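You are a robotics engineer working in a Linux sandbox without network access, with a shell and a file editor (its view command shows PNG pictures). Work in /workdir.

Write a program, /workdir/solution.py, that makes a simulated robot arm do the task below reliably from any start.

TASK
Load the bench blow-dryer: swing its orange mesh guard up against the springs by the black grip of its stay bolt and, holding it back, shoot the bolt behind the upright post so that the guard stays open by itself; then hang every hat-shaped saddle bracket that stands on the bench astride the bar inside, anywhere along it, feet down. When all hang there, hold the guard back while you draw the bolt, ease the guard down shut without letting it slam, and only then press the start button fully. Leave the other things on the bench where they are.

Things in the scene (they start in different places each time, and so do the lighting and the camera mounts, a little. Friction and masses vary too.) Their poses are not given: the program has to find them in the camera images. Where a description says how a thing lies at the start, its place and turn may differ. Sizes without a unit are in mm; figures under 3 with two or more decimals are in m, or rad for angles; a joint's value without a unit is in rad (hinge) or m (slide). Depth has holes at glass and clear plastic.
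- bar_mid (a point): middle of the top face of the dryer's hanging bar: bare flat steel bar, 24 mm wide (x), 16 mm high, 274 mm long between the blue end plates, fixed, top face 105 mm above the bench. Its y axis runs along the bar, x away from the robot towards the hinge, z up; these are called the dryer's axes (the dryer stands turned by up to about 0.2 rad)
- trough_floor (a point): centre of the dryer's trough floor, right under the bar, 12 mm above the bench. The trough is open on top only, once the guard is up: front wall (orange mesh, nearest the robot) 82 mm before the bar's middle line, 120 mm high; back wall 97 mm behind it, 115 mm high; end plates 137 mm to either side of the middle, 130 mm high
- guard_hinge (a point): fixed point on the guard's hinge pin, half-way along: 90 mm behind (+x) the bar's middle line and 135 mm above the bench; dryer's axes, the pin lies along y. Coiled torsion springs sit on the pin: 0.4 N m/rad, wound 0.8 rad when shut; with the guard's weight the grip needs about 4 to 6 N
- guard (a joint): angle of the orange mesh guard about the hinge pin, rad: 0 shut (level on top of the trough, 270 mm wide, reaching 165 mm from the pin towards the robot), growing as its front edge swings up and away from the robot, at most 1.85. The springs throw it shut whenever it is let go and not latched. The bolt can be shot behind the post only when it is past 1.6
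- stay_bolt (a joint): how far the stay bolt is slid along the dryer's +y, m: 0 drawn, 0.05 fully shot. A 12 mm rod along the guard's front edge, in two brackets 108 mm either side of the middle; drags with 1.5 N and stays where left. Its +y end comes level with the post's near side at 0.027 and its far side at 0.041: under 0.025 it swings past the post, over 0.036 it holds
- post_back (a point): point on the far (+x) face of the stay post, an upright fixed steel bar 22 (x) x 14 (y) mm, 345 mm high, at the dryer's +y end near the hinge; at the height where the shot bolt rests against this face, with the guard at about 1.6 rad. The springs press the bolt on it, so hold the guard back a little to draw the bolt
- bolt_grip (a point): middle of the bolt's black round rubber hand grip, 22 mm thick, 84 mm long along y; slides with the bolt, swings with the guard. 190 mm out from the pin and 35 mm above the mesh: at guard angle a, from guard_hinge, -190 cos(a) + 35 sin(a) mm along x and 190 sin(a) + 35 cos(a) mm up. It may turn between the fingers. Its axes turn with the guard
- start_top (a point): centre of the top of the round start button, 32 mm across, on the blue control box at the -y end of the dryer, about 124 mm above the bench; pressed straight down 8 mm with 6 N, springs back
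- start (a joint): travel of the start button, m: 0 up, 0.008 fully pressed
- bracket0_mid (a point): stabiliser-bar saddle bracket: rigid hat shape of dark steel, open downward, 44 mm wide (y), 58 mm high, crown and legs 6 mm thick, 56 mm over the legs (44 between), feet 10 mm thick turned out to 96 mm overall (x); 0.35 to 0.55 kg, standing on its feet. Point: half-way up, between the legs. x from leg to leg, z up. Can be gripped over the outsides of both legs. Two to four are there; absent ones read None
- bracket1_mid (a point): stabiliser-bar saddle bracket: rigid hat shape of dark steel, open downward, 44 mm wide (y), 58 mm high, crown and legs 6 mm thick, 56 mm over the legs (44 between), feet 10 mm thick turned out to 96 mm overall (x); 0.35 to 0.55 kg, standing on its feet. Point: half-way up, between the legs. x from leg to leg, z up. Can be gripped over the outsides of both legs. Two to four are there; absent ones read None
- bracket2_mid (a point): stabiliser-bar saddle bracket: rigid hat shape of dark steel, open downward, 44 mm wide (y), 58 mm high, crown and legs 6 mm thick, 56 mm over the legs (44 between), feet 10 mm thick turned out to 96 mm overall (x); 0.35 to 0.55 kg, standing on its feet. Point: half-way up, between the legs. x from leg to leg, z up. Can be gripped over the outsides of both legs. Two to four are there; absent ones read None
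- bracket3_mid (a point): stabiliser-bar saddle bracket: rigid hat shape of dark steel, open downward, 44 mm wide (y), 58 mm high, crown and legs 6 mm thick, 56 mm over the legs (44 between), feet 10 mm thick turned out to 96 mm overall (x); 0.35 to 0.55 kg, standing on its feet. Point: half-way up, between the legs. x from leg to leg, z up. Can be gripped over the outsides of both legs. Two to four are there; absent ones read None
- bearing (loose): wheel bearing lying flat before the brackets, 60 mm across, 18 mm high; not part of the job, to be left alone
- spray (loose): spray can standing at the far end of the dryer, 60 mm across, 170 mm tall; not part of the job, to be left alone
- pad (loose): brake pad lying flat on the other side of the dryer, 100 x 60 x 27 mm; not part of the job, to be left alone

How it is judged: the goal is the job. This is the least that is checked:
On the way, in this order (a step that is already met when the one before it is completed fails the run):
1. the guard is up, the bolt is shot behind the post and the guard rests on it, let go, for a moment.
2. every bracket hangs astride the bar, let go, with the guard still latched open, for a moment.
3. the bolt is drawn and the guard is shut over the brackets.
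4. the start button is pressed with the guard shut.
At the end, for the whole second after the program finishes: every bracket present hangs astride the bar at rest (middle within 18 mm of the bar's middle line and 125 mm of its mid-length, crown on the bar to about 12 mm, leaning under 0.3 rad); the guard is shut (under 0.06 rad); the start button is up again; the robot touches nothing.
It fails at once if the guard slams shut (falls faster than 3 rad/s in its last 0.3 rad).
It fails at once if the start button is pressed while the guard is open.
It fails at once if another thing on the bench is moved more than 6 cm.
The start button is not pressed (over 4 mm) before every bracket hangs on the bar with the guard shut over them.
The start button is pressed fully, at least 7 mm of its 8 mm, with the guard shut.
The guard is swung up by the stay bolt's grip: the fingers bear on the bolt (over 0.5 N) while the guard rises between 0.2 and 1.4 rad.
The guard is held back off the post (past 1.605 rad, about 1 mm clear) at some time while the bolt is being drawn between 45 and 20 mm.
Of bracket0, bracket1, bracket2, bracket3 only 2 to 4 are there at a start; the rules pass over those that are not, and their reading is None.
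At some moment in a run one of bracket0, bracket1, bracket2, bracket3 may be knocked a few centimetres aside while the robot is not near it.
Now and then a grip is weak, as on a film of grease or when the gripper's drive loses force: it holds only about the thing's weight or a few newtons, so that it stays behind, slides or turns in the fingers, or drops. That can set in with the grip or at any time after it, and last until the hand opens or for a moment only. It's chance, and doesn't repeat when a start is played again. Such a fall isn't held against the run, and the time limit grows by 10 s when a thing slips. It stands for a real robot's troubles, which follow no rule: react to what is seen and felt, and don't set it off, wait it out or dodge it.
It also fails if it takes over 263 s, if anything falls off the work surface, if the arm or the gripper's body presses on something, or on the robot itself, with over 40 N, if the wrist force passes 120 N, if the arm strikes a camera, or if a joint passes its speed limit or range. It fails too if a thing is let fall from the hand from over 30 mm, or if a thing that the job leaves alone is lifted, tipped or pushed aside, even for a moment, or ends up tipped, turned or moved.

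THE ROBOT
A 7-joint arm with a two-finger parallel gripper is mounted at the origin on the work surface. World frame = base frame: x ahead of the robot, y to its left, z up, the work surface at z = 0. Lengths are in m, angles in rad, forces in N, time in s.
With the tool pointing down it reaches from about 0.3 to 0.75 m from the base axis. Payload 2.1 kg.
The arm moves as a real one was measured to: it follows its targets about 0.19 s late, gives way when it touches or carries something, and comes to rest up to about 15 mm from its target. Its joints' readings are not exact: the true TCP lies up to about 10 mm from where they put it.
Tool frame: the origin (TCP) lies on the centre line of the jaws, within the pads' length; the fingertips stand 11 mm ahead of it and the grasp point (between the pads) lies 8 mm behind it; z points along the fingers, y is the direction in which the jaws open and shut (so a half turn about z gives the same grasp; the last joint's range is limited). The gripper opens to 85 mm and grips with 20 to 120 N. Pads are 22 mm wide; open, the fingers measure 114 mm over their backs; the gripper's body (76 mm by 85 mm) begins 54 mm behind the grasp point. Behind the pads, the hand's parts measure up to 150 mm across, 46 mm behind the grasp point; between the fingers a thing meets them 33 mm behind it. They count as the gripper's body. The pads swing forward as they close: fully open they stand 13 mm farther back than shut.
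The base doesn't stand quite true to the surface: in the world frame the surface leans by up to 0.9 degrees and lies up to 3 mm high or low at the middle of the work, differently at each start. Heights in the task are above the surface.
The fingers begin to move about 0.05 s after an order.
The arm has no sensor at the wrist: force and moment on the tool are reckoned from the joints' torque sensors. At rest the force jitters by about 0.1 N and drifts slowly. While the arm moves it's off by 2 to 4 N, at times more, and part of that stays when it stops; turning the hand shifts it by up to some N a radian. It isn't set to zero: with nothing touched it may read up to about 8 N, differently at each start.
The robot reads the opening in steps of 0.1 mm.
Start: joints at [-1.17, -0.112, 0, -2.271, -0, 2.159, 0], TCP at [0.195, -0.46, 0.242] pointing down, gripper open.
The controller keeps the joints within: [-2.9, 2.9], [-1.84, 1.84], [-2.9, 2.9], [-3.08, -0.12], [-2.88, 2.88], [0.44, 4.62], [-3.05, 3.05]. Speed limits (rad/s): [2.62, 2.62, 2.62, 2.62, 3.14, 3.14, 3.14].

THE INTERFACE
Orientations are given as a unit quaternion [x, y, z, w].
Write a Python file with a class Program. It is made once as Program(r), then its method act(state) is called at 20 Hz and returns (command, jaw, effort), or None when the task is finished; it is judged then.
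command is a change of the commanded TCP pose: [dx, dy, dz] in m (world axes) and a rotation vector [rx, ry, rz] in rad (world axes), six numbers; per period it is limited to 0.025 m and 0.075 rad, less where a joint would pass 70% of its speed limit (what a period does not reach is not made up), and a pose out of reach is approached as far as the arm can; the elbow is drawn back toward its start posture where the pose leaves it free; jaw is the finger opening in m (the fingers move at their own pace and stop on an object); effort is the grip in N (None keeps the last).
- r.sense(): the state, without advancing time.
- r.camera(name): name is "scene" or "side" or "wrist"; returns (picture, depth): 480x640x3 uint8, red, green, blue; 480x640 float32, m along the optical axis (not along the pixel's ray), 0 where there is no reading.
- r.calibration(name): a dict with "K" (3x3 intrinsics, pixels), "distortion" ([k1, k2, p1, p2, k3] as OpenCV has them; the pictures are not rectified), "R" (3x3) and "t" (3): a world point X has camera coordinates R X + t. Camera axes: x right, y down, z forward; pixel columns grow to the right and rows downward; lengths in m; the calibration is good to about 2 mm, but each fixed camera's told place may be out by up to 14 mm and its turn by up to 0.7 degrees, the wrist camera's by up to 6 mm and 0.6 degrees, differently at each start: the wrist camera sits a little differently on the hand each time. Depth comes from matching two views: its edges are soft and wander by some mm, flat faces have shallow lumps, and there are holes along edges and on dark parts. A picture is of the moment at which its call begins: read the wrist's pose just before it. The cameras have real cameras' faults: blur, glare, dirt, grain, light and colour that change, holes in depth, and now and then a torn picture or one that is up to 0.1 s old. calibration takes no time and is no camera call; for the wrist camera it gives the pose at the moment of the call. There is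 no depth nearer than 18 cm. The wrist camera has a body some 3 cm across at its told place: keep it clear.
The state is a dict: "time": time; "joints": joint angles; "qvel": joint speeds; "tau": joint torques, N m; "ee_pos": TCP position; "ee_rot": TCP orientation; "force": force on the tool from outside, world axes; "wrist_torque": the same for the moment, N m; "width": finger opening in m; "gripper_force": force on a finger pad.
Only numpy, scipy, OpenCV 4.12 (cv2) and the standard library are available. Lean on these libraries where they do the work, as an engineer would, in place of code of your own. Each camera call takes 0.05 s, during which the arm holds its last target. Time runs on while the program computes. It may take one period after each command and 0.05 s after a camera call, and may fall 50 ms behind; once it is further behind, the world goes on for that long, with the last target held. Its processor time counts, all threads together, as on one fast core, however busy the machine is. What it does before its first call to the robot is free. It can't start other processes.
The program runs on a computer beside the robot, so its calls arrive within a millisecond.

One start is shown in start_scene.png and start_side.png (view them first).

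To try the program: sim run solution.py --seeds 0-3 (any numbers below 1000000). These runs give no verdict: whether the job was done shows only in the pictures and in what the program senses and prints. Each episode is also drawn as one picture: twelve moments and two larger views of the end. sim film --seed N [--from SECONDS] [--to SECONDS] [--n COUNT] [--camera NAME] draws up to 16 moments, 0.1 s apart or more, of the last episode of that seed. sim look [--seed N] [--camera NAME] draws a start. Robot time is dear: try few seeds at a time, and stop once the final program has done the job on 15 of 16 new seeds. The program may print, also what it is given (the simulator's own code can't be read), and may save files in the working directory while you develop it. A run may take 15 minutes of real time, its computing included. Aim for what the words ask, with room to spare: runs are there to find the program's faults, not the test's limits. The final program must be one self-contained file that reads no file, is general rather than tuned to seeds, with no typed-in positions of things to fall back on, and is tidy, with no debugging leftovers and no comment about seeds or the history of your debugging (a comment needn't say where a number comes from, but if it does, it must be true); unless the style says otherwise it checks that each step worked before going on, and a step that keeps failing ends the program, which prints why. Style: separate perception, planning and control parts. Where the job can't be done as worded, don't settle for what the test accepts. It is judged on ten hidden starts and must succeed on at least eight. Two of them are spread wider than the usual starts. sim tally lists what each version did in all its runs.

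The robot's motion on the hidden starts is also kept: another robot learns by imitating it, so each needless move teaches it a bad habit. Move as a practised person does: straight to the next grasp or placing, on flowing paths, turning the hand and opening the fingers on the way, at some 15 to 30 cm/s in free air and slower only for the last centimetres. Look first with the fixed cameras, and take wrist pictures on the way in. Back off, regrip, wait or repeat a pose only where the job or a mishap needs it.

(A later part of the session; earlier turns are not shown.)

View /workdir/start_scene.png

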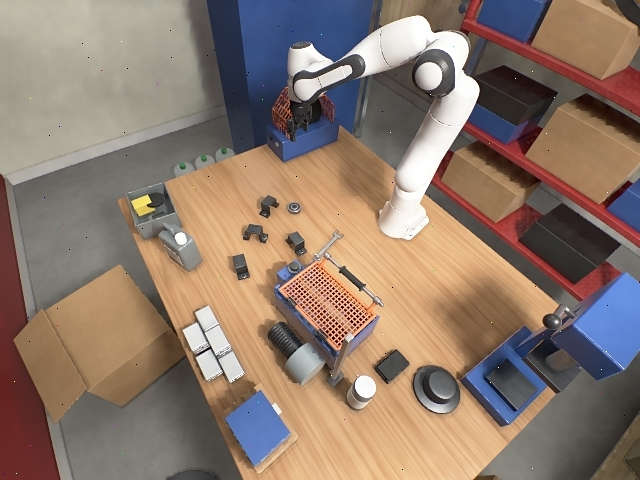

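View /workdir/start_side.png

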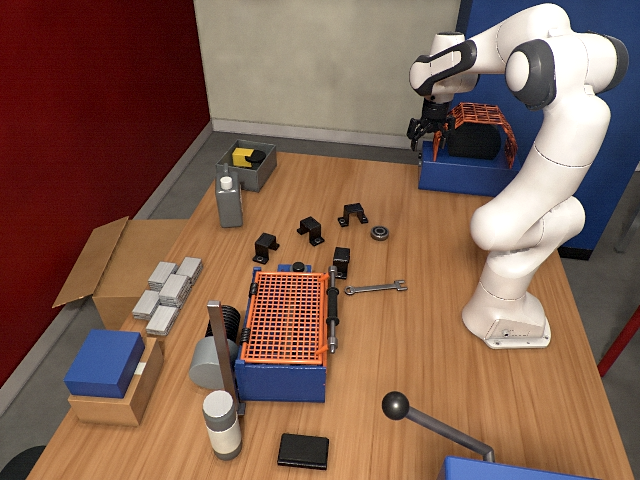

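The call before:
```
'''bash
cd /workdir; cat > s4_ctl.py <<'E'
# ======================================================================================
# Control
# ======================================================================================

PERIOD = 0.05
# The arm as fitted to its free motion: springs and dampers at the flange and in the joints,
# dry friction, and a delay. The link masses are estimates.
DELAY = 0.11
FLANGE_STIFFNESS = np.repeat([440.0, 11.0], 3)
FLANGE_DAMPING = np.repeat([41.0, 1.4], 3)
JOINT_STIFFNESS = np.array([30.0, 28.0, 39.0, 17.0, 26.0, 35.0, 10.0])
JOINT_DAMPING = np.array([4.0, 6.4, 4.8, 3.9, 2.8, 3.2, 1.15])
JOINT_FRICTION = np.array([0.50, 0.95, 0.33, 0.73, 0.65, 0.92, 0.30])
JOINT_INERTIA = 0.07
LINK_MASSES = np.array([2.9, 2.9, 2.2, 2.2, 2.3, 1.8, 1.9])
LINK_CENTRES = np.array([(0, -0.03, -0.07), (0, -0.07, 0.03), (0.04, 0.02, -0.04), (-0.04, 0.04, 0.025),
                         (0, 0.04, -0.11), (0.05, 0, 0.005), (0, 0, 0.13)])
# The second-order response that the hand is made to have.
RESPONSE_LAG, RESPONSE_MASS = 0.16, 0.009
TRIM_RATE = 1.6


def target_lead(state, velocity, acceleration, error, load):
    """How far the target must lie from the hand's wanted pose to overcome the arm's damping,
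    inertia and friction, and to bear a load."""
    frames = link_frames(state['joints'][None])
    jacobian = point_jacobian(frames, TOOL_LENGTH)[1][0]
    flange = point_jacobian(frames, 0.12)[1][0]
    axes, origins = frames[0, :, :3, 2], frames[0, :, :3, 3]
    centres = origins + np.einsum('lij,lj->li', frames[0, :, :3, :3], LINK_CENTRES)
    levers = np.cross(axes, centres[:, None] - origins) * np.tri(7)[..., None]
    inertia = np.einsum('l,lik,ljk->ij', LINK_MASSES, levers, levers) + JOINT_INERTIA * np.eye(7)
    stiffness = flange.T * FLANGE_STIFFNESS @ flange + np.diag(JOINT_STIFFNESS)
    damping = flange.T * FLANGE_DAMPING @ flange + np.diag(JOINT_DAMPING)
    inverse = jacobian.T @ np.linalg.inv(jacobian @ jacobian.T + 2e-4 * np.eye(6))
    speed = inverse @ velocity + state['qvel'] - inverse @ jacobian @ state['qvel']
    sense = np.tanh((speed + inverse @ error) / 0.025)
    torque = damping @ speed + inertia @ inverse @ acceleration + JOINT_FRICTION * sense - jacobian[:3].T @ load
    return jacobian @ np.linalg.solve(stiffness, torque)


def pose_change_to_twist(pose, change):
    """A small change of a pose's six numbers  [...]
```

        local = (pts - origins[:, None]) @ axes
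        distance, nearest = tree.query(np.concatenate([local, 0.012 * normals @ axes], 2))
        weight = 1 / (1 + (distance / (2 * scale)) ** 2) ** 2
        offset, normal = local - model[nearest], model_normals[nearest]
        # Distances along the surface's normal count fully; those along the surface hold the outline.
        matrix, vector = 1e-4 * np.eye(6), 0
        for direction, share in [(normal, 1.0)] + [(np.broadcast_to(axis, local.shape), 0.2) for axis in np.eye(3)]:
            rows = np.concatenate([direction, np.cross(local, direction)], 2)
            weighted = (rows * (share * weight)[..., None]).transpose(0, 2, 1)
            matrix = matrix + weighted @ rows
            vector = vector + weighted @ (offset * direction).sum(2, keepdims=True)
        change = np.linalg.solve(matrix, vector)[..., 0]
        origins = origins + np.einsum('sij,sj->si', axes, change[:, :3])
        axes = axes @ Rotation.from_rotvec(change[:, 3:]).as_matrix()
        if step == 5:
            keep = np.argsort(-weight.sum(1))[:30]
            origins, axes = origins[keep], axes[keep]
    fits = []
    for frame in map(Frame, origins, axes):
        body = frame.world(model[::4])
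        explained = np.mean(np.abs(box_distance(frame.local(pts), BRACKET)) < 0.003)
        sunk = np.mean(body[:, 2] < view.on_bench(frame.origin[:2])[2] - 0.004)
        fits.append((explained - 3 * view.sees_past(body).mean() - 3 * sunk, frame))
    return max(fits, key=lambda entry: entry[0])


def find_clutter''')
open('s2_perc.py','w').write(s)
E
cat > s5_task.py <<'E'
# ======================================================================================
# Task
# ======================================================================================

GRIP_JAW, GRIP_EFFORT = 0.044, 25.0
HANG_JAW, BRACKET_EFFORT = 0.072, 80.0
SPRING_FORCE, BRACKET_WEIGHT = 5.0, 4.4
TRIES = 4


class Dropped(Exception):
    """The bracket has left the fingers."""


class Program:
    """The job as a generator that yields once per control period while the arm runs on."""

    def __init__(self, r):
        face_bank(CROWN_SIZE)
        face_bank((BUTTON_SIZE,))
        self.robot = r
        self.fixed = [Camera(r, name, 1) for name in ('scene', 'side')]
        self.wrist = Camera(r, 'wrist', 2)
        self.arm = Arm(r.sense())
        self.plane = np.zeros(3)        # the bench, as last seen from the wrist
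        self.picture_time = -np.inf
        self.dryer = self.swing = self.clutter = self.latched_pose = None
        self.bar, self.button = Landmark(), Landmark()
        self.brackets = []              # landmarks of the brackets standing on the bench
        self.hung = []                  # places of the brackets along the bar
        self.doubts = Counter()         # for each of those places, pictures that showed it bare
        self.lost = []                  # where brackets that are neither were last
        self.vacated = []               # where brackets stood
        self.dismissed = []             # where a supposed bracket was not
        self.steps = self.job()

    def act(self, state):
        self.arm.observe(state)
        try:
            next(self.steps)
        except StopIteration:
            return None
        except Failure as failure:
            self.say(f'stopped: {failure}')
            return None
        return self.arm.command(self.robot.sense()['time'])

    def say(self, text):
        print(f'{self.now:5.1f} s  {text}')

    @property
    def now(self):
        return self.arm.state['time']

    def job(self):
        self.survey()
        yield from self.take_shut_grip()
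        yield from self.open_and_latch()
        for _ in range(TRIES):
            yield from self.hang_all()
            if (yield from self.take_open_grip()):
                break
        else:
            raise Failure("could not finish loading and take the bolt's grip again")
        yield from self.unlatch()
        yield from self.shut_guard()
        yield from self.press_start()
        self.say(f'done, with {len(self.hung)} brackets hung')

    # ---- looking -----------------------------------------------------------------------

    def survey(self):
        if not any(self.wrist.calibrate_on_fingers() for _ in range(TRIES)):
            self.say('the fingertips were not made out; the wrist camera is used as told')
        for _ in range(TRIES):
            views = [view for view in map(Camera.take, self.fixed) if view.find_bench(np.zeros(3))]
            self.dryer = dryer_from_afar(views) if views else None
            if self.dryer is not None:
                break
        else:
            raise Failure('the dryer is not to be seen')
        self.brackets = [Landmark(frame) for frame in brackets_from_afar(views, self.dryer)]
        self.clutter = cKDTree(find_clutter(views, self.dryer))
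        self.say(f'found the dryer and {len(self.brackets)} brackets')

    def glance(self, gap):
        """A wrist view, if the last is so many seconds old. Whatever it shows is noted in passing."""
        if self.now - self.picture_time < gap - 0.01:
            return None
        self.picture_time = self.now
        view = self.wrist.take()
        if view.find_bench(self.plane, self.dryer):
            self.plane = view.plane
        if self.arm.state['gripper_force'] < 1:
            self.note_brackets(find_brackets(view, self.dryer))
        button = find_button(view, self.dryer)
        if button is not None:
            self.button.add(Frame.standing(button, 0), self.now)
        if self.latched_pose is not None and over_box(self.dryer.local(self.arm.pose[:3]), TROUGH, 0.08):
            self.note_bar(view)
        return view

    def note_brackets(self, frames):
        pairs = sorted((np.linalg.norm(frame.origin[:2] - mark.frame.origin[:2]), i, j)
                       for i, frame in enumerate(frames) for j, mark in enumerate(self.brackets))
        unmatched, free = set(range(len(frames))), set(range(len(self.brackets)))
        for distance, i, j in pairs:
            if distance < 0.09 and i in unmatched and j in free:
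                self.brackets[j].add(frames[i], self.now)
                unmatched.remove(i)
                free.remove(j)
        for i in unmatched:
            self.brackets.append(Landmark())
            self.brackets[-1].add(frames[i], self.now)

    def note_bar(self, view):
        """Refer the dryer's frame to the bar, and check that the hung brackets are on it."""
        offset = bar_offset(view, self.dryer, self.hung)
        if offset is not None:
            self.bar.add(Frame(self.dryer.world(offset), self.dryer.axes), self.now, 0.003)
            if self.bar.confirmed_at == self.now:
                self.dryer = self.bar.frame
        along, cover = bar_cover(view, self.dryer)
        for place in list(self.hung):
            near = cover[np.abs(along - place) < 0.02]
            self.doubts[place] = 0 if (near > 0).any() else self.doubts[place] + ((near < 0).mean() > 0.7)
            if self.doubts[place] >= 2:
                self.say('a hung bracket is not where it was put')
                self.hung.remove(place)
                self.lost.append(self.dryer.world([0, place, 0]))

    def spots_from_afar(self):
        """Places where the fixed cameras show something like a bracket that is not known."""
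        spots = []
        for camera in self.fixed:
            view = camera.take()
            view.find_bench(np.zeros(3), self.dryer)
            yield
            known = [mark.frame.origin for mark in self.brackets] + self.dismissed + spots
            spots += [np.r_[spot, self.dryer.origin[2]] for spot in bracket_spots(view, self.dryer)
                      if all(np.linalg.norm(spot - other[:2]) > 0.06 for other in known)]
            yield
        return spots

    def standing_and_hung(self, but=None):
        return ([mark.frame for mark in self.brackets if mark is not but]
                + [Frame(self.dryer.world([0, place, HUNG_FEET]), self.dryer.axes) for place in self.hung])

    def obstacles(self, but=None):
        return Obstacles(self.dryer, self.clutter, self.standing_and_hung(but))

    # ---- small moves -------------------------------------------------------------------

    def wait(self, seconds, until=lambda: False):
        end = self.now + seconds
        while self.now < end - 0.01 and not until():
            yield
        return until()

    def arrive(self, within):
        """Run the trajectory out, until the hand is near its end. False, and stopped, if it runs into something."""
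        arm = self.arm
        rest, end = arm.steady_force, self.now + arm.time_left + 1.0
        while self.now < end and (arm.time_left > 0.1 or arm.distance_to(arm.trajectory.poses[-1]) > within):
            if np.linalg.norm(arm.force - rest) > 16 and np.linalg.norm(arm.error[:3]) > 0.008:
                arm.stop(unit(arm.error[:3]))
                return False
            yield
        return True

    def feel(self, direction, threshold, rest):
        """Run the trajectory until something holds the hand back along a direction. False if nothing does."""
        arm = self.arm
        arm.contact = direction
        end = self.now + max(arm.time_left, 0) + 0.5
        while self.now < end:
            if (rest - arm.force) @ direction > threshold and arm.error[:3] @ direction > 0.0005 * threshold:
                arm.stop(direction)
                return True
            yield
        return False

    def close_on(self, size, effort):
        """Shut the fingers. True if they stop on something of that size."""
        arm = self.arm
        arm.jaw, arm.effort = 0.0, effort
        before, end = np.inf, self.now + 1.2
        while self.now < end and (abs(arm.width - before) > 0.0008 or arm.state['gripper_force'] < 2):
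            before = arm.width
            yield
        return abs(arm.width - size) < 0.005

    def let_go(self, jaw):
        arm = self.arm
        arm.jaw, arm.load = jaw, np.zeros(3)
        yield from self.wait(0.8, lambda: arm.state['gripper_force'] < 1 and arm.width > jaw - 0.016)

    def way_out(self):
        """First leg away from where the hand is: off the bolt, or up clear of the dryer and the brackets."""
        pose = self.arm.reference
        height = self.dryer.origin[2] + CARRY_HEIGHT
        if self.arm.distance_to(self.latched_pose) < 0.03:
            return backed_off(pose, 0.065), 0.22, 0.04
        if pose[2] > height - 0.02:
            return pose, FAST, 0.0
        if over_box(self.dryer.local(pose[:3]), TROUGH):
            return moved(pose, (height - pose[2]) * UP), 0.24, 0.07
        return at_height(pose, height), 0.24, 0.07

    def open_when_clear(self):
        """Spread the fingers once they are out of the trough and off the bolt."""
        x, y, z = self.dryer.local(self.arm.pose[:3])
        if y < -0.17 or x < -0.02 and z > 0.16 or z > 0.36:
            self.arm.jaw = JAW_OPEN

    # ---- the guard ---------------------------------------------------------------------

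    def take_shut_grip(self):
        """Fly to the bolt's grip, fixing the dryer's place on the way in, and close on it."""
        arm = self.arm
        mark = Landmark(self.dryer)
        swing = GuardSwing(self.dryer)
        for attempt in range(TRIES):
            grasp, look = swing.pose(0), moved(swing.look_pose(), 0.015 * attempt * UP)
            legs = [(look, FAST, 0.06), (backed_off(grasp, 0.045), 0.16, 0.02), (grasp, SLOW, 0)]
            if attempt == 0:
                # Bow the path away from the base, which also takes the camera over the brackets.
                via = (arm.reference + look) / 2
                via[:2] *= max(1, 0.46 / np.linalg.norm(via[:2]))
                via[4] = 0
                legs.insert(0, (via, FAST, 0.25))
            arm.move(legs)
            arm.wait_at = arm.trajectory.time_near(backed_off(grasp, 0.06))
            mark.confirmed_at, deadline = -np.inf, self.now + arm.wait_at + 1.5
            while self.now < deadline and (mark.confirmed_at < 0 or arm.distance_to(grasp) > 0.11):
                near = arm.distance_to(look) < 0.11
                view = self.glance(0.15 if near else 0.4)
                found = dryer_from_bolt(view, self.dryer) if view is not None and near else None
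                if found is not None:
                    mark.add(found, self.now)
                    self.dryer = swing.dryer = mark.frame
                    arm.bend(swing.pose(0) - grasp)
                    grasp = swing.pose(0)
                    arm.wait_at = arm.wait_at if mark.confirmed_at < 0 else np.inf
                yield
            if mark.confirmed_at < 0:
                continue
            arm.jaw = GRIP_JAW + 0.008
            if (yield from self.arrive(0.005)) and (yield from self.close_on(0.022, GRIP_EFFORT)):
                self.swing = swing
                return
            yield from self.let_go(GRIP_JAW)
            arm.move([(backed_off(arm.reference, 0.06), STEADY, 0)])
            yield from self.arrive(0.02)
            arm.jaw = JAW_OPEN
        raise Failure("could not take hold of the bolt's grip")

    def swing_guard(self, angles, speeds, until=None):
        """Carry the grip along its arc through the angles, to the end or until the hand passes an angle."""
        arm, swing = self.arm, self.swing
        start, slide = swing.locate(arm.reference)
        arm.follow(*swing.arc(arm.reference, [start, *angles], [speeds[0], *speeds], slide))
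        until = angles[-1] if until is None else until
        end = self.now + arm.time_left + 0.8
        while self.now < end and (until - swing.locate(arm.pose)[0]) * (angles[-1] - start) > 0:
            arm.load = arm.load + 0.3 * (-SPRING_FORCE * swing.tangent(swing.locate(arm.wanted)[0]) - arm.load)
            if arm.width < 0.012:
                raise Failure("the bolt's grip slid out of the fingers")
            yield

    def slide_bolt(self, sense):
        """Slide the bolt, on until its end stop is felt. Returns whether it was."""
        arm = self.arm
        way = sense * self.dryer.axes[:, 1]
        angle, slide = self.swing.locate(arm.trajectory.poses[-1] if arm.trajectory else arm.reference)
        end = self.swing.pose(angle, BOLT_TRAVEL * (sense > 0))
        rest = arm.steady_force
        arm.move([(self.swing.pose(angle, slide), SLOW, 0.01), (end, 0.12, 0.002),
                  (moved(end, 0.06 * way), 0.06, 0)])
        yield from self.wait(1.5, lambda: (end - arm.pose)[:3] @ way < 0.012)
        return (yield from self.feel(way, 8.0, rest))

    def open_and_latch(self):
        arm, swing = self.arm, self.swing
        angles, speeds = [0.15, 1.5], [0.14, 0.2]
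        for attempt in range(TRIES):
            back = HOLD_BACK_ANGLE + 0.025 * attempt
            yield from self.swing_guard(angles + [back], speeds + [0.15], back - 0.05)
            shot = yield from self.slide_bolt(1)
            if shot and swing.locate(arm.pose)[1] > BOLT_TRAVEL - 0.01:
                # Ease the guard forward until the post takes the springs' load off the hand.
                rest = arm.steady_force
                yield from self.swing_guard([LATCH_ANGLE + 0.02, LATCH_ANGLE - 0.2], [SLOW, FEELING], back - 0.03)
                held = yield from self.feel(-swing.tangent(LATCH_ANGLE), 8.0, rest)
                angle = swing.locate(arm.pose)[0]
                if held and abs(angle - LATCH_ANGLE) < 0.08:
                    self.say(f'the guard rests on the post at {angle:.2f} rad')
                    self.latched_pose = arm.pose.copy()
                    return (yield from self.let_go(GRIP_JAW))
            self.say('the bolt did not latch')
            yield from self.slide_bolt(-1)
            angles, speeds = [], []
        yield from self.shut_guard()
        raise Failure('the bolt does not latch behind the post')

    def take_open_grip(self):
        """Rise to the latched grip, checking the bar and the bench on the way. False if work is left."""
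        arm, swing = self.arm, self.swing
        angle, slide = swing.locate(self.latched_pose)
        grasp = swing.pose(angle, slide)
        above = backed_off(grasp, 0.065)
        legs = [(above, FAST, 0.04), (grasp, 0.12, 0)]
        if arm.distance_to(grasp) > 0.08:
            out = self.way_out()
            x, y, _ = self.dryer.local(out[0][:3])
            rise = np.r_[self.dryer.world([min(x, 0), (y + slide) / 2, 0.39]), (out[0][3:] + grasp[3:]) / 2]
            legs = [out, (rise, FAST, 0.07)] + legs
        arm.move(legs)
        spots = yield from self.spots_from_afar()
        while arm.distance_to(above) > 0.09 and arm.time_left > 0 and not (spots or self.lost):
            if self.dryer.local(arm.pose[:3])[2] > 0.17:
                self.glance(0.2)
            yield
        self.brackets += [Landmark(Frame.standing(spot, 0)) for spot in spots]
        if self.brackets or self.lost:
            return False
        arm.jaw = GRIP_JAW
        if (yield from self.arrive(0.004)) and (yield from self.close_on(0.022, GRIP_EFFORT)):
            return True
        yield from self.let_go(GRIP_JAW)
        return False

    def unlatch(self):
        arm, swing = self.arm, self.swing
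        for attempt in range(TRIES):
            back = HOLD_BACK_ANGLE + 0.025 * attempt
            yield from self.swing_guard([back], [0.12], back - 0.04)
            drawn = yield from self.slide_bolt(-1)
            if drawn and swing.locate(arm.pose)[1] < 0.012:
                return self.say('the bolt is drawn')
        raise Failure('the bolt cannot be drawn')

    def shut_guard(self):
        """Lower the guard until the trough takes its load, and only then let go."""
        arm, swing = self.arm, self.swing
        yield from self.swing_guard([1.5, 0.5, 0.15, 0.03, -0.2], [0.17, 0.2, SLOW, FEELING, FEELING], 0.14)
        landed = yield from self.feel(-swing.tangent(0), 9.0, arm.steady_force)
        angle = swing.locate(arm.pose)[0]
        if not landed or angle > 0.11:
            raise Failure(f'the guard does not come to rest on the trough (at {angle:.2f} rad)')
        self.say(f'the guard is down at {angle:.2f} rad')
        self.latched_pose = None
        yield from self.let_go(GRIP_JAW)

    # ---- the brackets ------------------------------------------------------------------

    def hang_all(self):
        mishaps = 0
        while self.brackets or self.lost:
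            if mishaps > 3 * TRIES:
                raise Failure('the brackets keep going wrong')
            if self.lost:
                mishaps += 1
                yield from self.recover(self.lost.pop())
                continue
            mark = min(self.brackets, key=lambda m: np.linalg.norm(m.frame.origin - self.dryer.origin))
            plan = yield from self.fetch(mark)
            if plan is None:
                mishaps += 1
                yield from self.look_again(mark)
                continue
            self.brackets.remove(mark)
            self.vacated.append(mark.frame.origin)
            try:
                yield from self.hang(*plan)
            except Dropped:
                self.say('the bracket slid out of the fingers')
                self.arm.jaw, self.arm.load = HANG_JAW, np.zeros(3)
                self.lost.append(self.arm.pose[:3])
        if not self.hung:
            raise Failure('no bracket was found')

    def fetch(self, mark):
        """Go to a bracket, looking at it on the way down, and close on it. Returns (grasp, slot) or None."""
        arm = self.arm
        seen_from, planned = np.inf, None
        while mark.confirmed_at < seen_from or mark.frame is not planned:
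            if mark.frame is not planned:
                change = None if planned is None else np.r_[mark.frame.origin - planned.origin, 0, 0,
                                                            wrap_half(mark.frame.yaw - planned.yaw)]
                planned = mark.frame
                if change is not None and np.linalg.norm(change[:3]) < 0.03 and abs(change[5]) < 0.2:
                    arm.bend(change)
                    grasp = grasp + change
                else:
                    grasp, slot = yield from self.head_for(mark, change is None)
                    deadline = self.now + arm.wait_at + 1.2
                continue
            if self.now > deadline:
                self.say('a bracket is not where it was expected')
                return None
            self.open_when_clear()
            near = np.linalg.norm((arm.pose - grasp)[:2]) < 0.13
            if near:
                seen_from = min(seen_from, self.now)
            if self.dryer.local(arm.pose[:3])[2] > LOOK_HEIGHT and arm.width > 0.06:
                self.glance(0.15 if near else 0.35)
            yield
        arm.wait_at, arm.jaw = np.inf, JAW_OPEN
        if (yield from self.arrive(0.006)) and (yield from self.close_on(CROWN_SIZE[0], BRACKET_EFFORT)):
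            return grasp, slot
        self.say('the fingers did not close on the bracket')
        yield from self.let_go(JAW_OPEN)
        return None

    def head_for(self, mark, leaving):
        """Start towards a bracket's grasp, to wait above it until it has been seen. Returns (grasp, slot)."""
        arm, bench, obstacles = self.arm, mark.frame.origin[2], self.obstacles(mark)
        slots = free_slots(self.hung, len(self.brackets))
        grasp, slot = plan_grasp(mark.frame, slots, obstacles, arm.reference[5])
        yield
        above = at_height(grasp, bench + CARRY_HEIGHT)
        near = np.linalg.norm((arm.reference - above)[:2]) < 0.1
        if near and not leaving and abs(above[5] - arm.reference[5]) < 0.5:
            above = at_height(grasp, np.clip(arm.reference[2], bench + LOOK_HEIGHT + 0.02, above[2]))
        out = (arm.reference, FAST, 0.0) if near and arm.reference[2] > bench + 0.09 else self.way_out()
        legs = plan_route(arm.reference, [out], (above, FAST, 0.07), obstacles)
        legs = [leg for leg in legs if leg[2] > 0]
        arm.move(legs + [(at_height(grasp, grasp[2] + 0.025), STEADY, 0.01), (grasp, SLOW, 0)])
        arm.wait_at = arm.trajectory.time_near(at_height(grasp, bench + LOOK_HEIGHT))
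        return grasp, slot

    def holding(self, steps, size=CROWN_SIZE[0]):
        """Run some steps, watching that the bracket stays between the fingers."""
        while True:
            if self.arm.width < size - 0.009:
                raise Dropped
            try:
                next(steps)
            except StopIteration as stop:
                return stop.value
            yield

    def hang(self, grasp, slot):
        """Carry the held bracket over the bar, lower it astride until the bar takes it, and let go."""
        arm = self.arm
        for _ in range(2 * TRIES):
            outcome = yield from self.holding(self.carry_to_bar(grasp, slot))
            if outcome == 'hung':
                self.hung.append(slot)
                self.say(f'bracket {len(self.hung)} hangs on the bar')
                return (yield from self.let_go(HANG_JAW))
            if outcome == 'weak':
                self.say('the grip is weak: setting the bracket down to grip it afresh')
                yield from self.holding(self.set_down(grasp))
                yield from self.let_go(JAW_OPEN)
                arm.move([(grasp, SLOW, 0)])
                yield from self.arrive(0.005)
                yield from self.close_on(CROWN_SIZE[0], BRACKET_EFFORT)
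            else:
                self.say('the bracket did not go down over the bar')
                slot = yield from self.holding(self.recheck_bar(slot, grasp[3]))
        yield from self.holding(self.set_down(grasp))
        yield from self.let_go(JAW_OPEN)
        raise Failure('a bracket cannot be hung on the bar')

    def carry_to_bar(self, grasp, slot):
        """Returns 'hung', 'blocked', or 'weak' if the grip fails while the bracket is still being lifted."""
        arm, bench = self.arm, self.dryer.origin[2]
        seat = hang_pose(self.dryer, slot, grasp[3])
        above = np.r_[seat[:2], bench + CARRY_HEIGHT, seat[3:]]
        lifting = arm.distance_to(grasp) < 0.03
        lifts = [(at_height(grasp, bench + height), 0.24, radius)
                 for height, radius in ((0.155, 0.075), (0.185, 0.08), (CARRY_HEIGHT + 0.01, 0.055))]
        legs = plan_route(arm.reference, lifts if lifting else [self.way_out()], (above, FAST, 0.045),
                          self.obstacles(), loaded=True)
        arm.move(legs + [(moved(seat, 0.03 * UP), 0.15, 0.01), (moved(seat, 0.006 * UP), SLOW, 0.002),
                         (moved(seat, -0.03 * UP), FEELING, 0)])
        gate = arm.wait_at = arm.trajectory.time_near(moved(seat, 0.06 * UP))
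        deadline, weak_periods, slipped = self.now + gate + 1.0, 0, False
        arm.load = -BRACKET_WEIGHT * UP
        while True:
            weak = arm.state['gripper_force'] < 0.5 * BRACKET_EFFORT
            weak_periods, slipped = (weak_periods + 1) * weak, slipped or weak
            if weak_periods >= 4 and np.linalg.norm((arm.reference - grasp)[:2]) < 0.05:
                return 'weak'
            off = (arm.pose - seat)[:3] @ self.dryer.axes
            if np.linalg.norm(off[:2]) < 0.12 and off[2] > 0.085:
                self.glance(0.2)
                change = hang_pose(self.dryer, slot, grasp[3]) - seat
                if change.any():
                    arm.bend(change)
                    seat = seat + change
            if abs(off[0]) < 0.005 and abs(off[1]) < 0.012 or self.now > deadline:
                break
            yield
        arm.wait_at = np.inf
        if slipped:                                     # it may hang lower in the fingers, and land early
            arm.move([(moved(seat, -0.03 * UP), 0.07, 0)])
        rest = arm.steady_force
        landed = yield from self.feel(-UP, 5.5, rest)
        height = (arm.pose - seat)[2]
        print('   landed', landed, ((arm.pose - seat)[:3] @ self.dryer.axes * 1000).round(1))
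        if not landed:                                  # a weak grip slides down the legs without a jolt
            arm.stop(-UP)
        return 'hung' if height < 0.042 else 'blocked'

    def recheck_bar(self, slot, roll):
        """Draw the held bracket up and back to where the camera sees its place. Returns a free place."""
        arm = self.arm
        pose = hang_pose(self.dryer, slot - 0.075, roll)
        pose[2] = self.dryer.origin[2] + CARRY_HEIGHT + 0.05
        arm.move([(np.r_[arm.reference[:2], pose[2:]], STEADY, 0.03), (pose, STEADY, 0)])
        yield from self.arrive(0.003)
        for _ in range(2):
            yield from self.wait(0.15)
            view = self.glance(0)
        self.recount_hung(view, len(self.hung))
        return min(free_slots(self.hung, len(self.brackets) + 1), key=lambda place: abs(place - slot))

    def recount_hung(self, view, most):
        """Take the places on the bar from a steady view, keeping those that it does not show."""
        along, cover = bar_cover(view, self.dryer)
        seen = hung_brackets(view, self.dryer)
        hidden = [place for place in self.hung if all(abs(place - other) > 0.036 for other in seen)
                  and (cover[np.abs(along - place) < 0.02] < 0).mean() < 0.7]
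        self.hung = (seen + hidden)[:most]

    def set_down(self, pose, speed=STEADY):
        """Lower the held bracket to a pose on the bench, until the bench takes it."""
        arm = self.arm
        legs = [(at_height(pose, max(arm.reference[2] - 0.02, pose[2] + 0.01)), speed, 0.02),
                (moved(pose, 0.008 * UP), 0.12, 0.004), (moved(pose, -0.012 * UP), FEELING, 0)]
        arm.move(legs)
        if not (yield from self.feel(-UP, 6.0, arm.steady_force)):
            arm.stop(-UP)

    # ---- mishaps -----------------------------------------------------------------------

    def inspect(self, spot, turn=0.0):
        """Hold the camera still over a spot and take two pictures. Returns the second."""
        arm, obstacles = self.arm, self.obstacles()
        yaw = self.dryer.yaw + turn
        if not over_box(self.dryer.local(spot), TROUGH, 0.05) and abs(arm.reference[5]) < 1.6:
            yaw = arm.reference[5] + turn
        xy = spot[:2] - 0.035 * turn_z(yaw)[:2, 1]
        poses = np.array([[*(xy - back * unit(xy)), self.dryer.origin[2] + height, 0, -back * 3, yaw]
                          for height in (0.21, 0.26, 0.32, 0.38) for back in (0, 0.04, 0.09)])
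        gaps = obstacles.clearance(poses)
        pose = poses[np.argmax(np.minimum(gaps, 0.02))]
        legs = plan_route(arm.reference, [self.way_out()], (pose, FAST, 0.0), obstacles)
        arm.move([leg for leg in legs[:-1] if leg[2] > 0] + legs[-1:])
        while arm.time_left > 0.1:
            self.open_when_clear()
            yield
        yield from self.arrive(0.004)
        for _ in range(2):
            yield from self.wait(0.1)
            view = self.glance(0)
        return view

    def look_again(self, mark):
        """A bracket was not found or not grasped where it was thought to be."""
        start = self.now
        view = yield from self.inspect(mark.frame.origin)
        if mark.confirmed_at > start:
            return
        self.brackets.remove(mark)
        if (yield from self.right_fallen(view)):
            return
        if mark.confirmed_at > 0:
            self.lost.append(mark.frame.origin)
        else:
            self.dismissed.append(mark.frame.origin)

    def recover(self, spot):
        """Find a lost bracket: standing on the bench, astride the bar, or fallen over."""
        hung, count = len(self.hung), len(self.hung) + len(self.brackets)
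        spots = [spot]
        for attempt in range(2 * TRIES):
            view = yield from self.inspect(spots.pop(0), 0.0 if attempt < 3 else 0.6)
            if over_box(self.dryer.local(self.arm.pose[:3]), TROUGH, 0.08):
                self.recount_hung(view, hung + 1)
            if len(self.hung) + len(self.brackets) > count:
                return self.say('it stands on the bench' if len(self.hung) == hung else 'it hangs on the bar')
            if (yield from self.right_fallen(view)):
                return
            if not spots:
                spots = (yield from self.spots_from_afar()) + [self.dryer.world([0, y, 0]) for y in (-0.09, 0.05)] + [spot]
        raise Failure('a dropped bracket cannot be found')

    def right_fallen(self, view):
        """If the view shows a fallen bracket, stand it on the bench again. Returns whether it showed one."""
        arm = self.arm
        loose = loose_points(view, self.dryer, self.standing_and_hung())
        bracket = find_fallen_bracket(view, loose)
        if bracket is None:
            return False
        middle = bracket.world([0, 0, BRACKET_HEIGHT / 2])
        self.say(f'a bracket lies {np.arccos(bracket.axes[2, 2]):.1f} rad off upright')
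        others = loose[box_distance(bracket.local(loose), BRACKET) > 0.012][::4]
        obstacles = Obstacles(self.dryer, cKDTree(np.vstack([self.clutter.data, others])), self.standing_and_hung())
        spots = [view.on_bench(spot[:2]) for spot in [middle] + self.vacated[-3:]]
        plan = plan_righting(bracket, spots, obstacles, arm.reference)
        if plan is None:
            raise Failure('the fallen bracket cannot be grasped where it lies')
        yield
        grasp, width, release = plan
        ready = backed_off(grasp, 0.06)
        arm.jaw = min(JAW_OPEN, width + 0.026)
        arm.move([(np.r_[ready[:2], max(arm.reference[2] - 0.03, ready[2]), ready[3:]], FAST, 0.04),
                  (ready, STEADY, 0.02), (grasp, SLOW, 0)])
        try:
            if not ((yield from self.arrive(0.004)) and (yield from self.close_on(width, 100.0))):
                raise Dropped
            yield from self.holding(self.turn_over(grasp, release), width)
        except Dropped:
            self.lost.append(arm.pose[:3])
        else:
            self.lost.append(release[:3])
        yield from self.let_go(min(JAW_OPEN, width + 0.026))
        arm.move([(backed_off(arm.reference, 0.06), STEADY, 0)])
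        yield from self.wait(0.3)
        return True

    def turn_over(self, grasp, release):
        arm = self.arm
        far = np.linalg.norm((release - grasp)[:2]) > 0.08
        height = self.dryer.origin[2] + (CARRY_HEIGHT + 0.03 if far else 0.11)
        lifted, turned = (np.r_[pose[:2], max(height, grasp[2] + 0.05), pose[3:]] for pose in (grasp, release))
        legs = [(lifted, STEADY, 0.03), (turned, FAST, 0.03)]
        if far:
            legs = plan_route(grasp, legs[:1], legs[1], self.obstacles(), loaded=True)
        arm.move(legs + [(moved(release, 0.012 * UP), 0.14, 0.004), (moved(release, -0.015 * UP), FEELING, 0)])
        arm.load = -BRACKET_WEIGHT * UP
        yield from self.wait(arm.time_left, lambda: arm.time_left < 1.2 and arm.distance_to(release) < 0.04)
        if not (yield from self.feel(-UP, 6.0, arm.steady_force)):
            arm.stop(-UP)

    # ---- the button --------------------------------------------------------------------

    def press_start(self):
        arm = self.arm
        clear = backed_off(arm.reference, 0.06)
        over_box_top = self.dryer.world([(CONTROL_BOX[0] + CONTROL_BOX[1]) / 2, CONTROL_BOX[2], BUTTON_TOP + 0.11])
        legs = [(clear, 0.2, 0.035)]
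        if self.button.confirmed_at < 0:
            arm.move(legs + [(np.r_[over_box_top, 0, 0, self.dryer.yaw], FAST, 0)])
            yield from self.arrive(0.005)
            for _ in range(TRIES):
                yield from self.wait(0.1)
                self.glance(0)
            if self.button.confirmed_at < 0:
                raise Failure('the start button is not to be seen')
            legs = []
        top = np.r_[self.button.frame.origin + TIP_AHEAD * UP, 0, 0, self.dryer.yaw]
        for attempt in range(TRIES):
            arm.move(legs + [(moved(top, 0.095 * UP), FAST, 0.045), (moved(top, 0.012 * UP), 0.16, 0.004),
                             (moved(top, -0.06 * UP), 0.06, 0)])
            if attempt == 0:
                yield from self.check_guard_shut(top)
            arm.jaw, arm.effort = 0.0, 40.0
            yield from self.wait(3.0, lambda: arm.distance_to(top) < 0.02)
            pressed = yield from self.feel(-UP, 15.0, arm.steady_force)
            depth = (top - arm.pose)[2]
            arm.move([(moved(top, 0.04 * UP), STEADY, 0)])
            if pressed and abs(depth - BUTTON_TRAVEL) < 0.007:
                self.say(f'pressed the start button by {depth * 1000:.0f} mm')
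                yield from self.arrive(0.005)
                return
            yield from self.arrive(0.005)
            legs = []
        raise Failure('the start button does not go down')

    def check_guard_shut(self, top):
        """Look at the guard on the way to the button."""
        arm, gaps = self.arm, []
        end = self.now + 3.0
        while self.now < end and np.linalg.norm((arm.pose - top)[:2]) > 0.04 and min(gaps, default=1) > 0.008:
            view = self.glance(0.15) if self.dryer.local(arm.pose[:3])[2] > 0.205 else None
            gap = None if view is None else guard_gap(view, self.dryer)
            if gap is not None:
                gaps.append(gap)
            yield
        print('   gaps', gaps)
        if len(gaps) > 1 and min(gaps) > 0.008:
            raise Failure('the guard stands ajar, so the start button is left alone')
E
python3 - <<'E'
s=open('s2_perc.py').read()
def rep(a,b):
    global s
    assert a in s,a
    s=s.replace(a,b)
rep('''    def add(self, frame, time):
        agrees = any(np.linalg.norm(frame.origin - old.origin) < 0.005''','''    def add(self, frame, time, tolerance=0.005):
        agrees = any(np.linalg.norm(frame.origin - old.origin) < tolerance''')
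rep('''def find_button''','''def guard_gap(view, dryer):
    """How far the front of the guard's mesh stands above its shut height."""
    pts = dryer.local(view.points)
    height = pts[over_box(pts, (-0.07, -0.03, -0.12, 0.12)) & (pts[:, 2] > 0.115), 2]
    return np.median(height) - HINGE[2] if len(height) > 100 else None


def find_button''')
open('s2_perc.py','w').write(s)
s=open('s1_head.py').read()
rep("import deque","import Counter, deque")
open('s1_head.py','w').write(s)
E
sh mk.sh;  OMP_NUM_THREADS=1 OPENBLAS_NUM_THREADS=1 python3 t1.py | grep -v '^  '; sim run dev.py --seeds 1;python3 pl.py 1
```

View /workdir/pics/a.png

```text
0 [0.5178 0.0289 0.    ] -0.15 [array([ 0.34 , -0.288,  0.524]), array([ 0.579, -0.208,  0.698]), array([ 0.692, -0.136, -1.047])] 1250 0.12 0.24
1 [0.4718 0.2298 0.    ] -0.13 [array([ 0.378, -0.369, -1.571]), array([ 0.419, -0.199,  1.396]), array([ 0.517, -0.364, -1.222]), array([ 0.696, -0.121,  1.047])] 1290 0.08 0.21
2 [0.5373 0.0567 0.    ] 0.05 [array([ 0.485, -0.317, -0.349]), array([ 0.695, -0.171,  0.175])] 1282 0.11 0.22
3 [0.4856 0.2533 0.    ] 0.17 [array([ 0.443, -0.307,  1.047]), array([ 0.596, -0.055, -0.698])] 1395 0.1 0.22
4 [0.4983 0.2162 0.    ] -0.12 [array([ 0.388, -0.234,  0.873]), array([ 0.565, -0.068,  1.222])] 1339 0.1 0.21
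5 [0.5158 0.2125 0.    ] -0.06 [array([ 0.469, -0.317, -1.571]), array([ 0.669, -0.169,  0.698])] 1274 0.09 0.22
6 [0.5332 0.1332 0.    ] 0.01 [array([ 0.491, -0.272, -1.396]), array([ 0.618, -0.234,  0.698]), array([ 0.701, -0.099, -0.698])] 1346 0.1 0.28
7 [0.5377 0.1513 0.    ] -0.09 [array([ 0.51 , -0.238, -0.524]), array([ 0.705, -0.02 ,  1.222])] 1350 0.1 0.22
0 [0.5223 0.0283 0.    ] -0.13692307692307712 True [-0.0025 -0.0053  0.0013]
1 [0.4858 0.2535 0.    ] 0.1738461538461536 True [ 0.0034 -0.0044 -0.0002]
2 [0.5119 0.2124 0.    ] -0.03212121212121234 True [-0.0023  0.0029 -0.0017]
3 [0.5001 0.2154 0.    ] -0.13840000000000022 True [-0.0009  0.0007 -0.0042]
seed 1: ran (35.24 s, 0.44 s of it while the program computed)
  peaks (forces smoothed over 0.04 s; joint_speed as a share of its limit): {'wrist_N': 24.86, 'joint_speed': 0.42}
  printed:
      0.1 s  found the dryer and 2 brackets
      8.6 s  the guard rests on the post at 1.58 rad
       landed True [ 2.7  1.6 -1. ]
     16.1 s  bracket 1 hangs on the bar
       landed True [3.3 1.6 2.9]
     24.1 s  bracket 2 hangs on the bar
     28.7 s  the bolt is drawn
     31.4 s  the guard is down at -0.01 rad
     33.6 s  stopped: the start button is not to be seen
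    log 1
seed 1 drawn, picture: /workdir/pics/film_16_1.png
1 run
```

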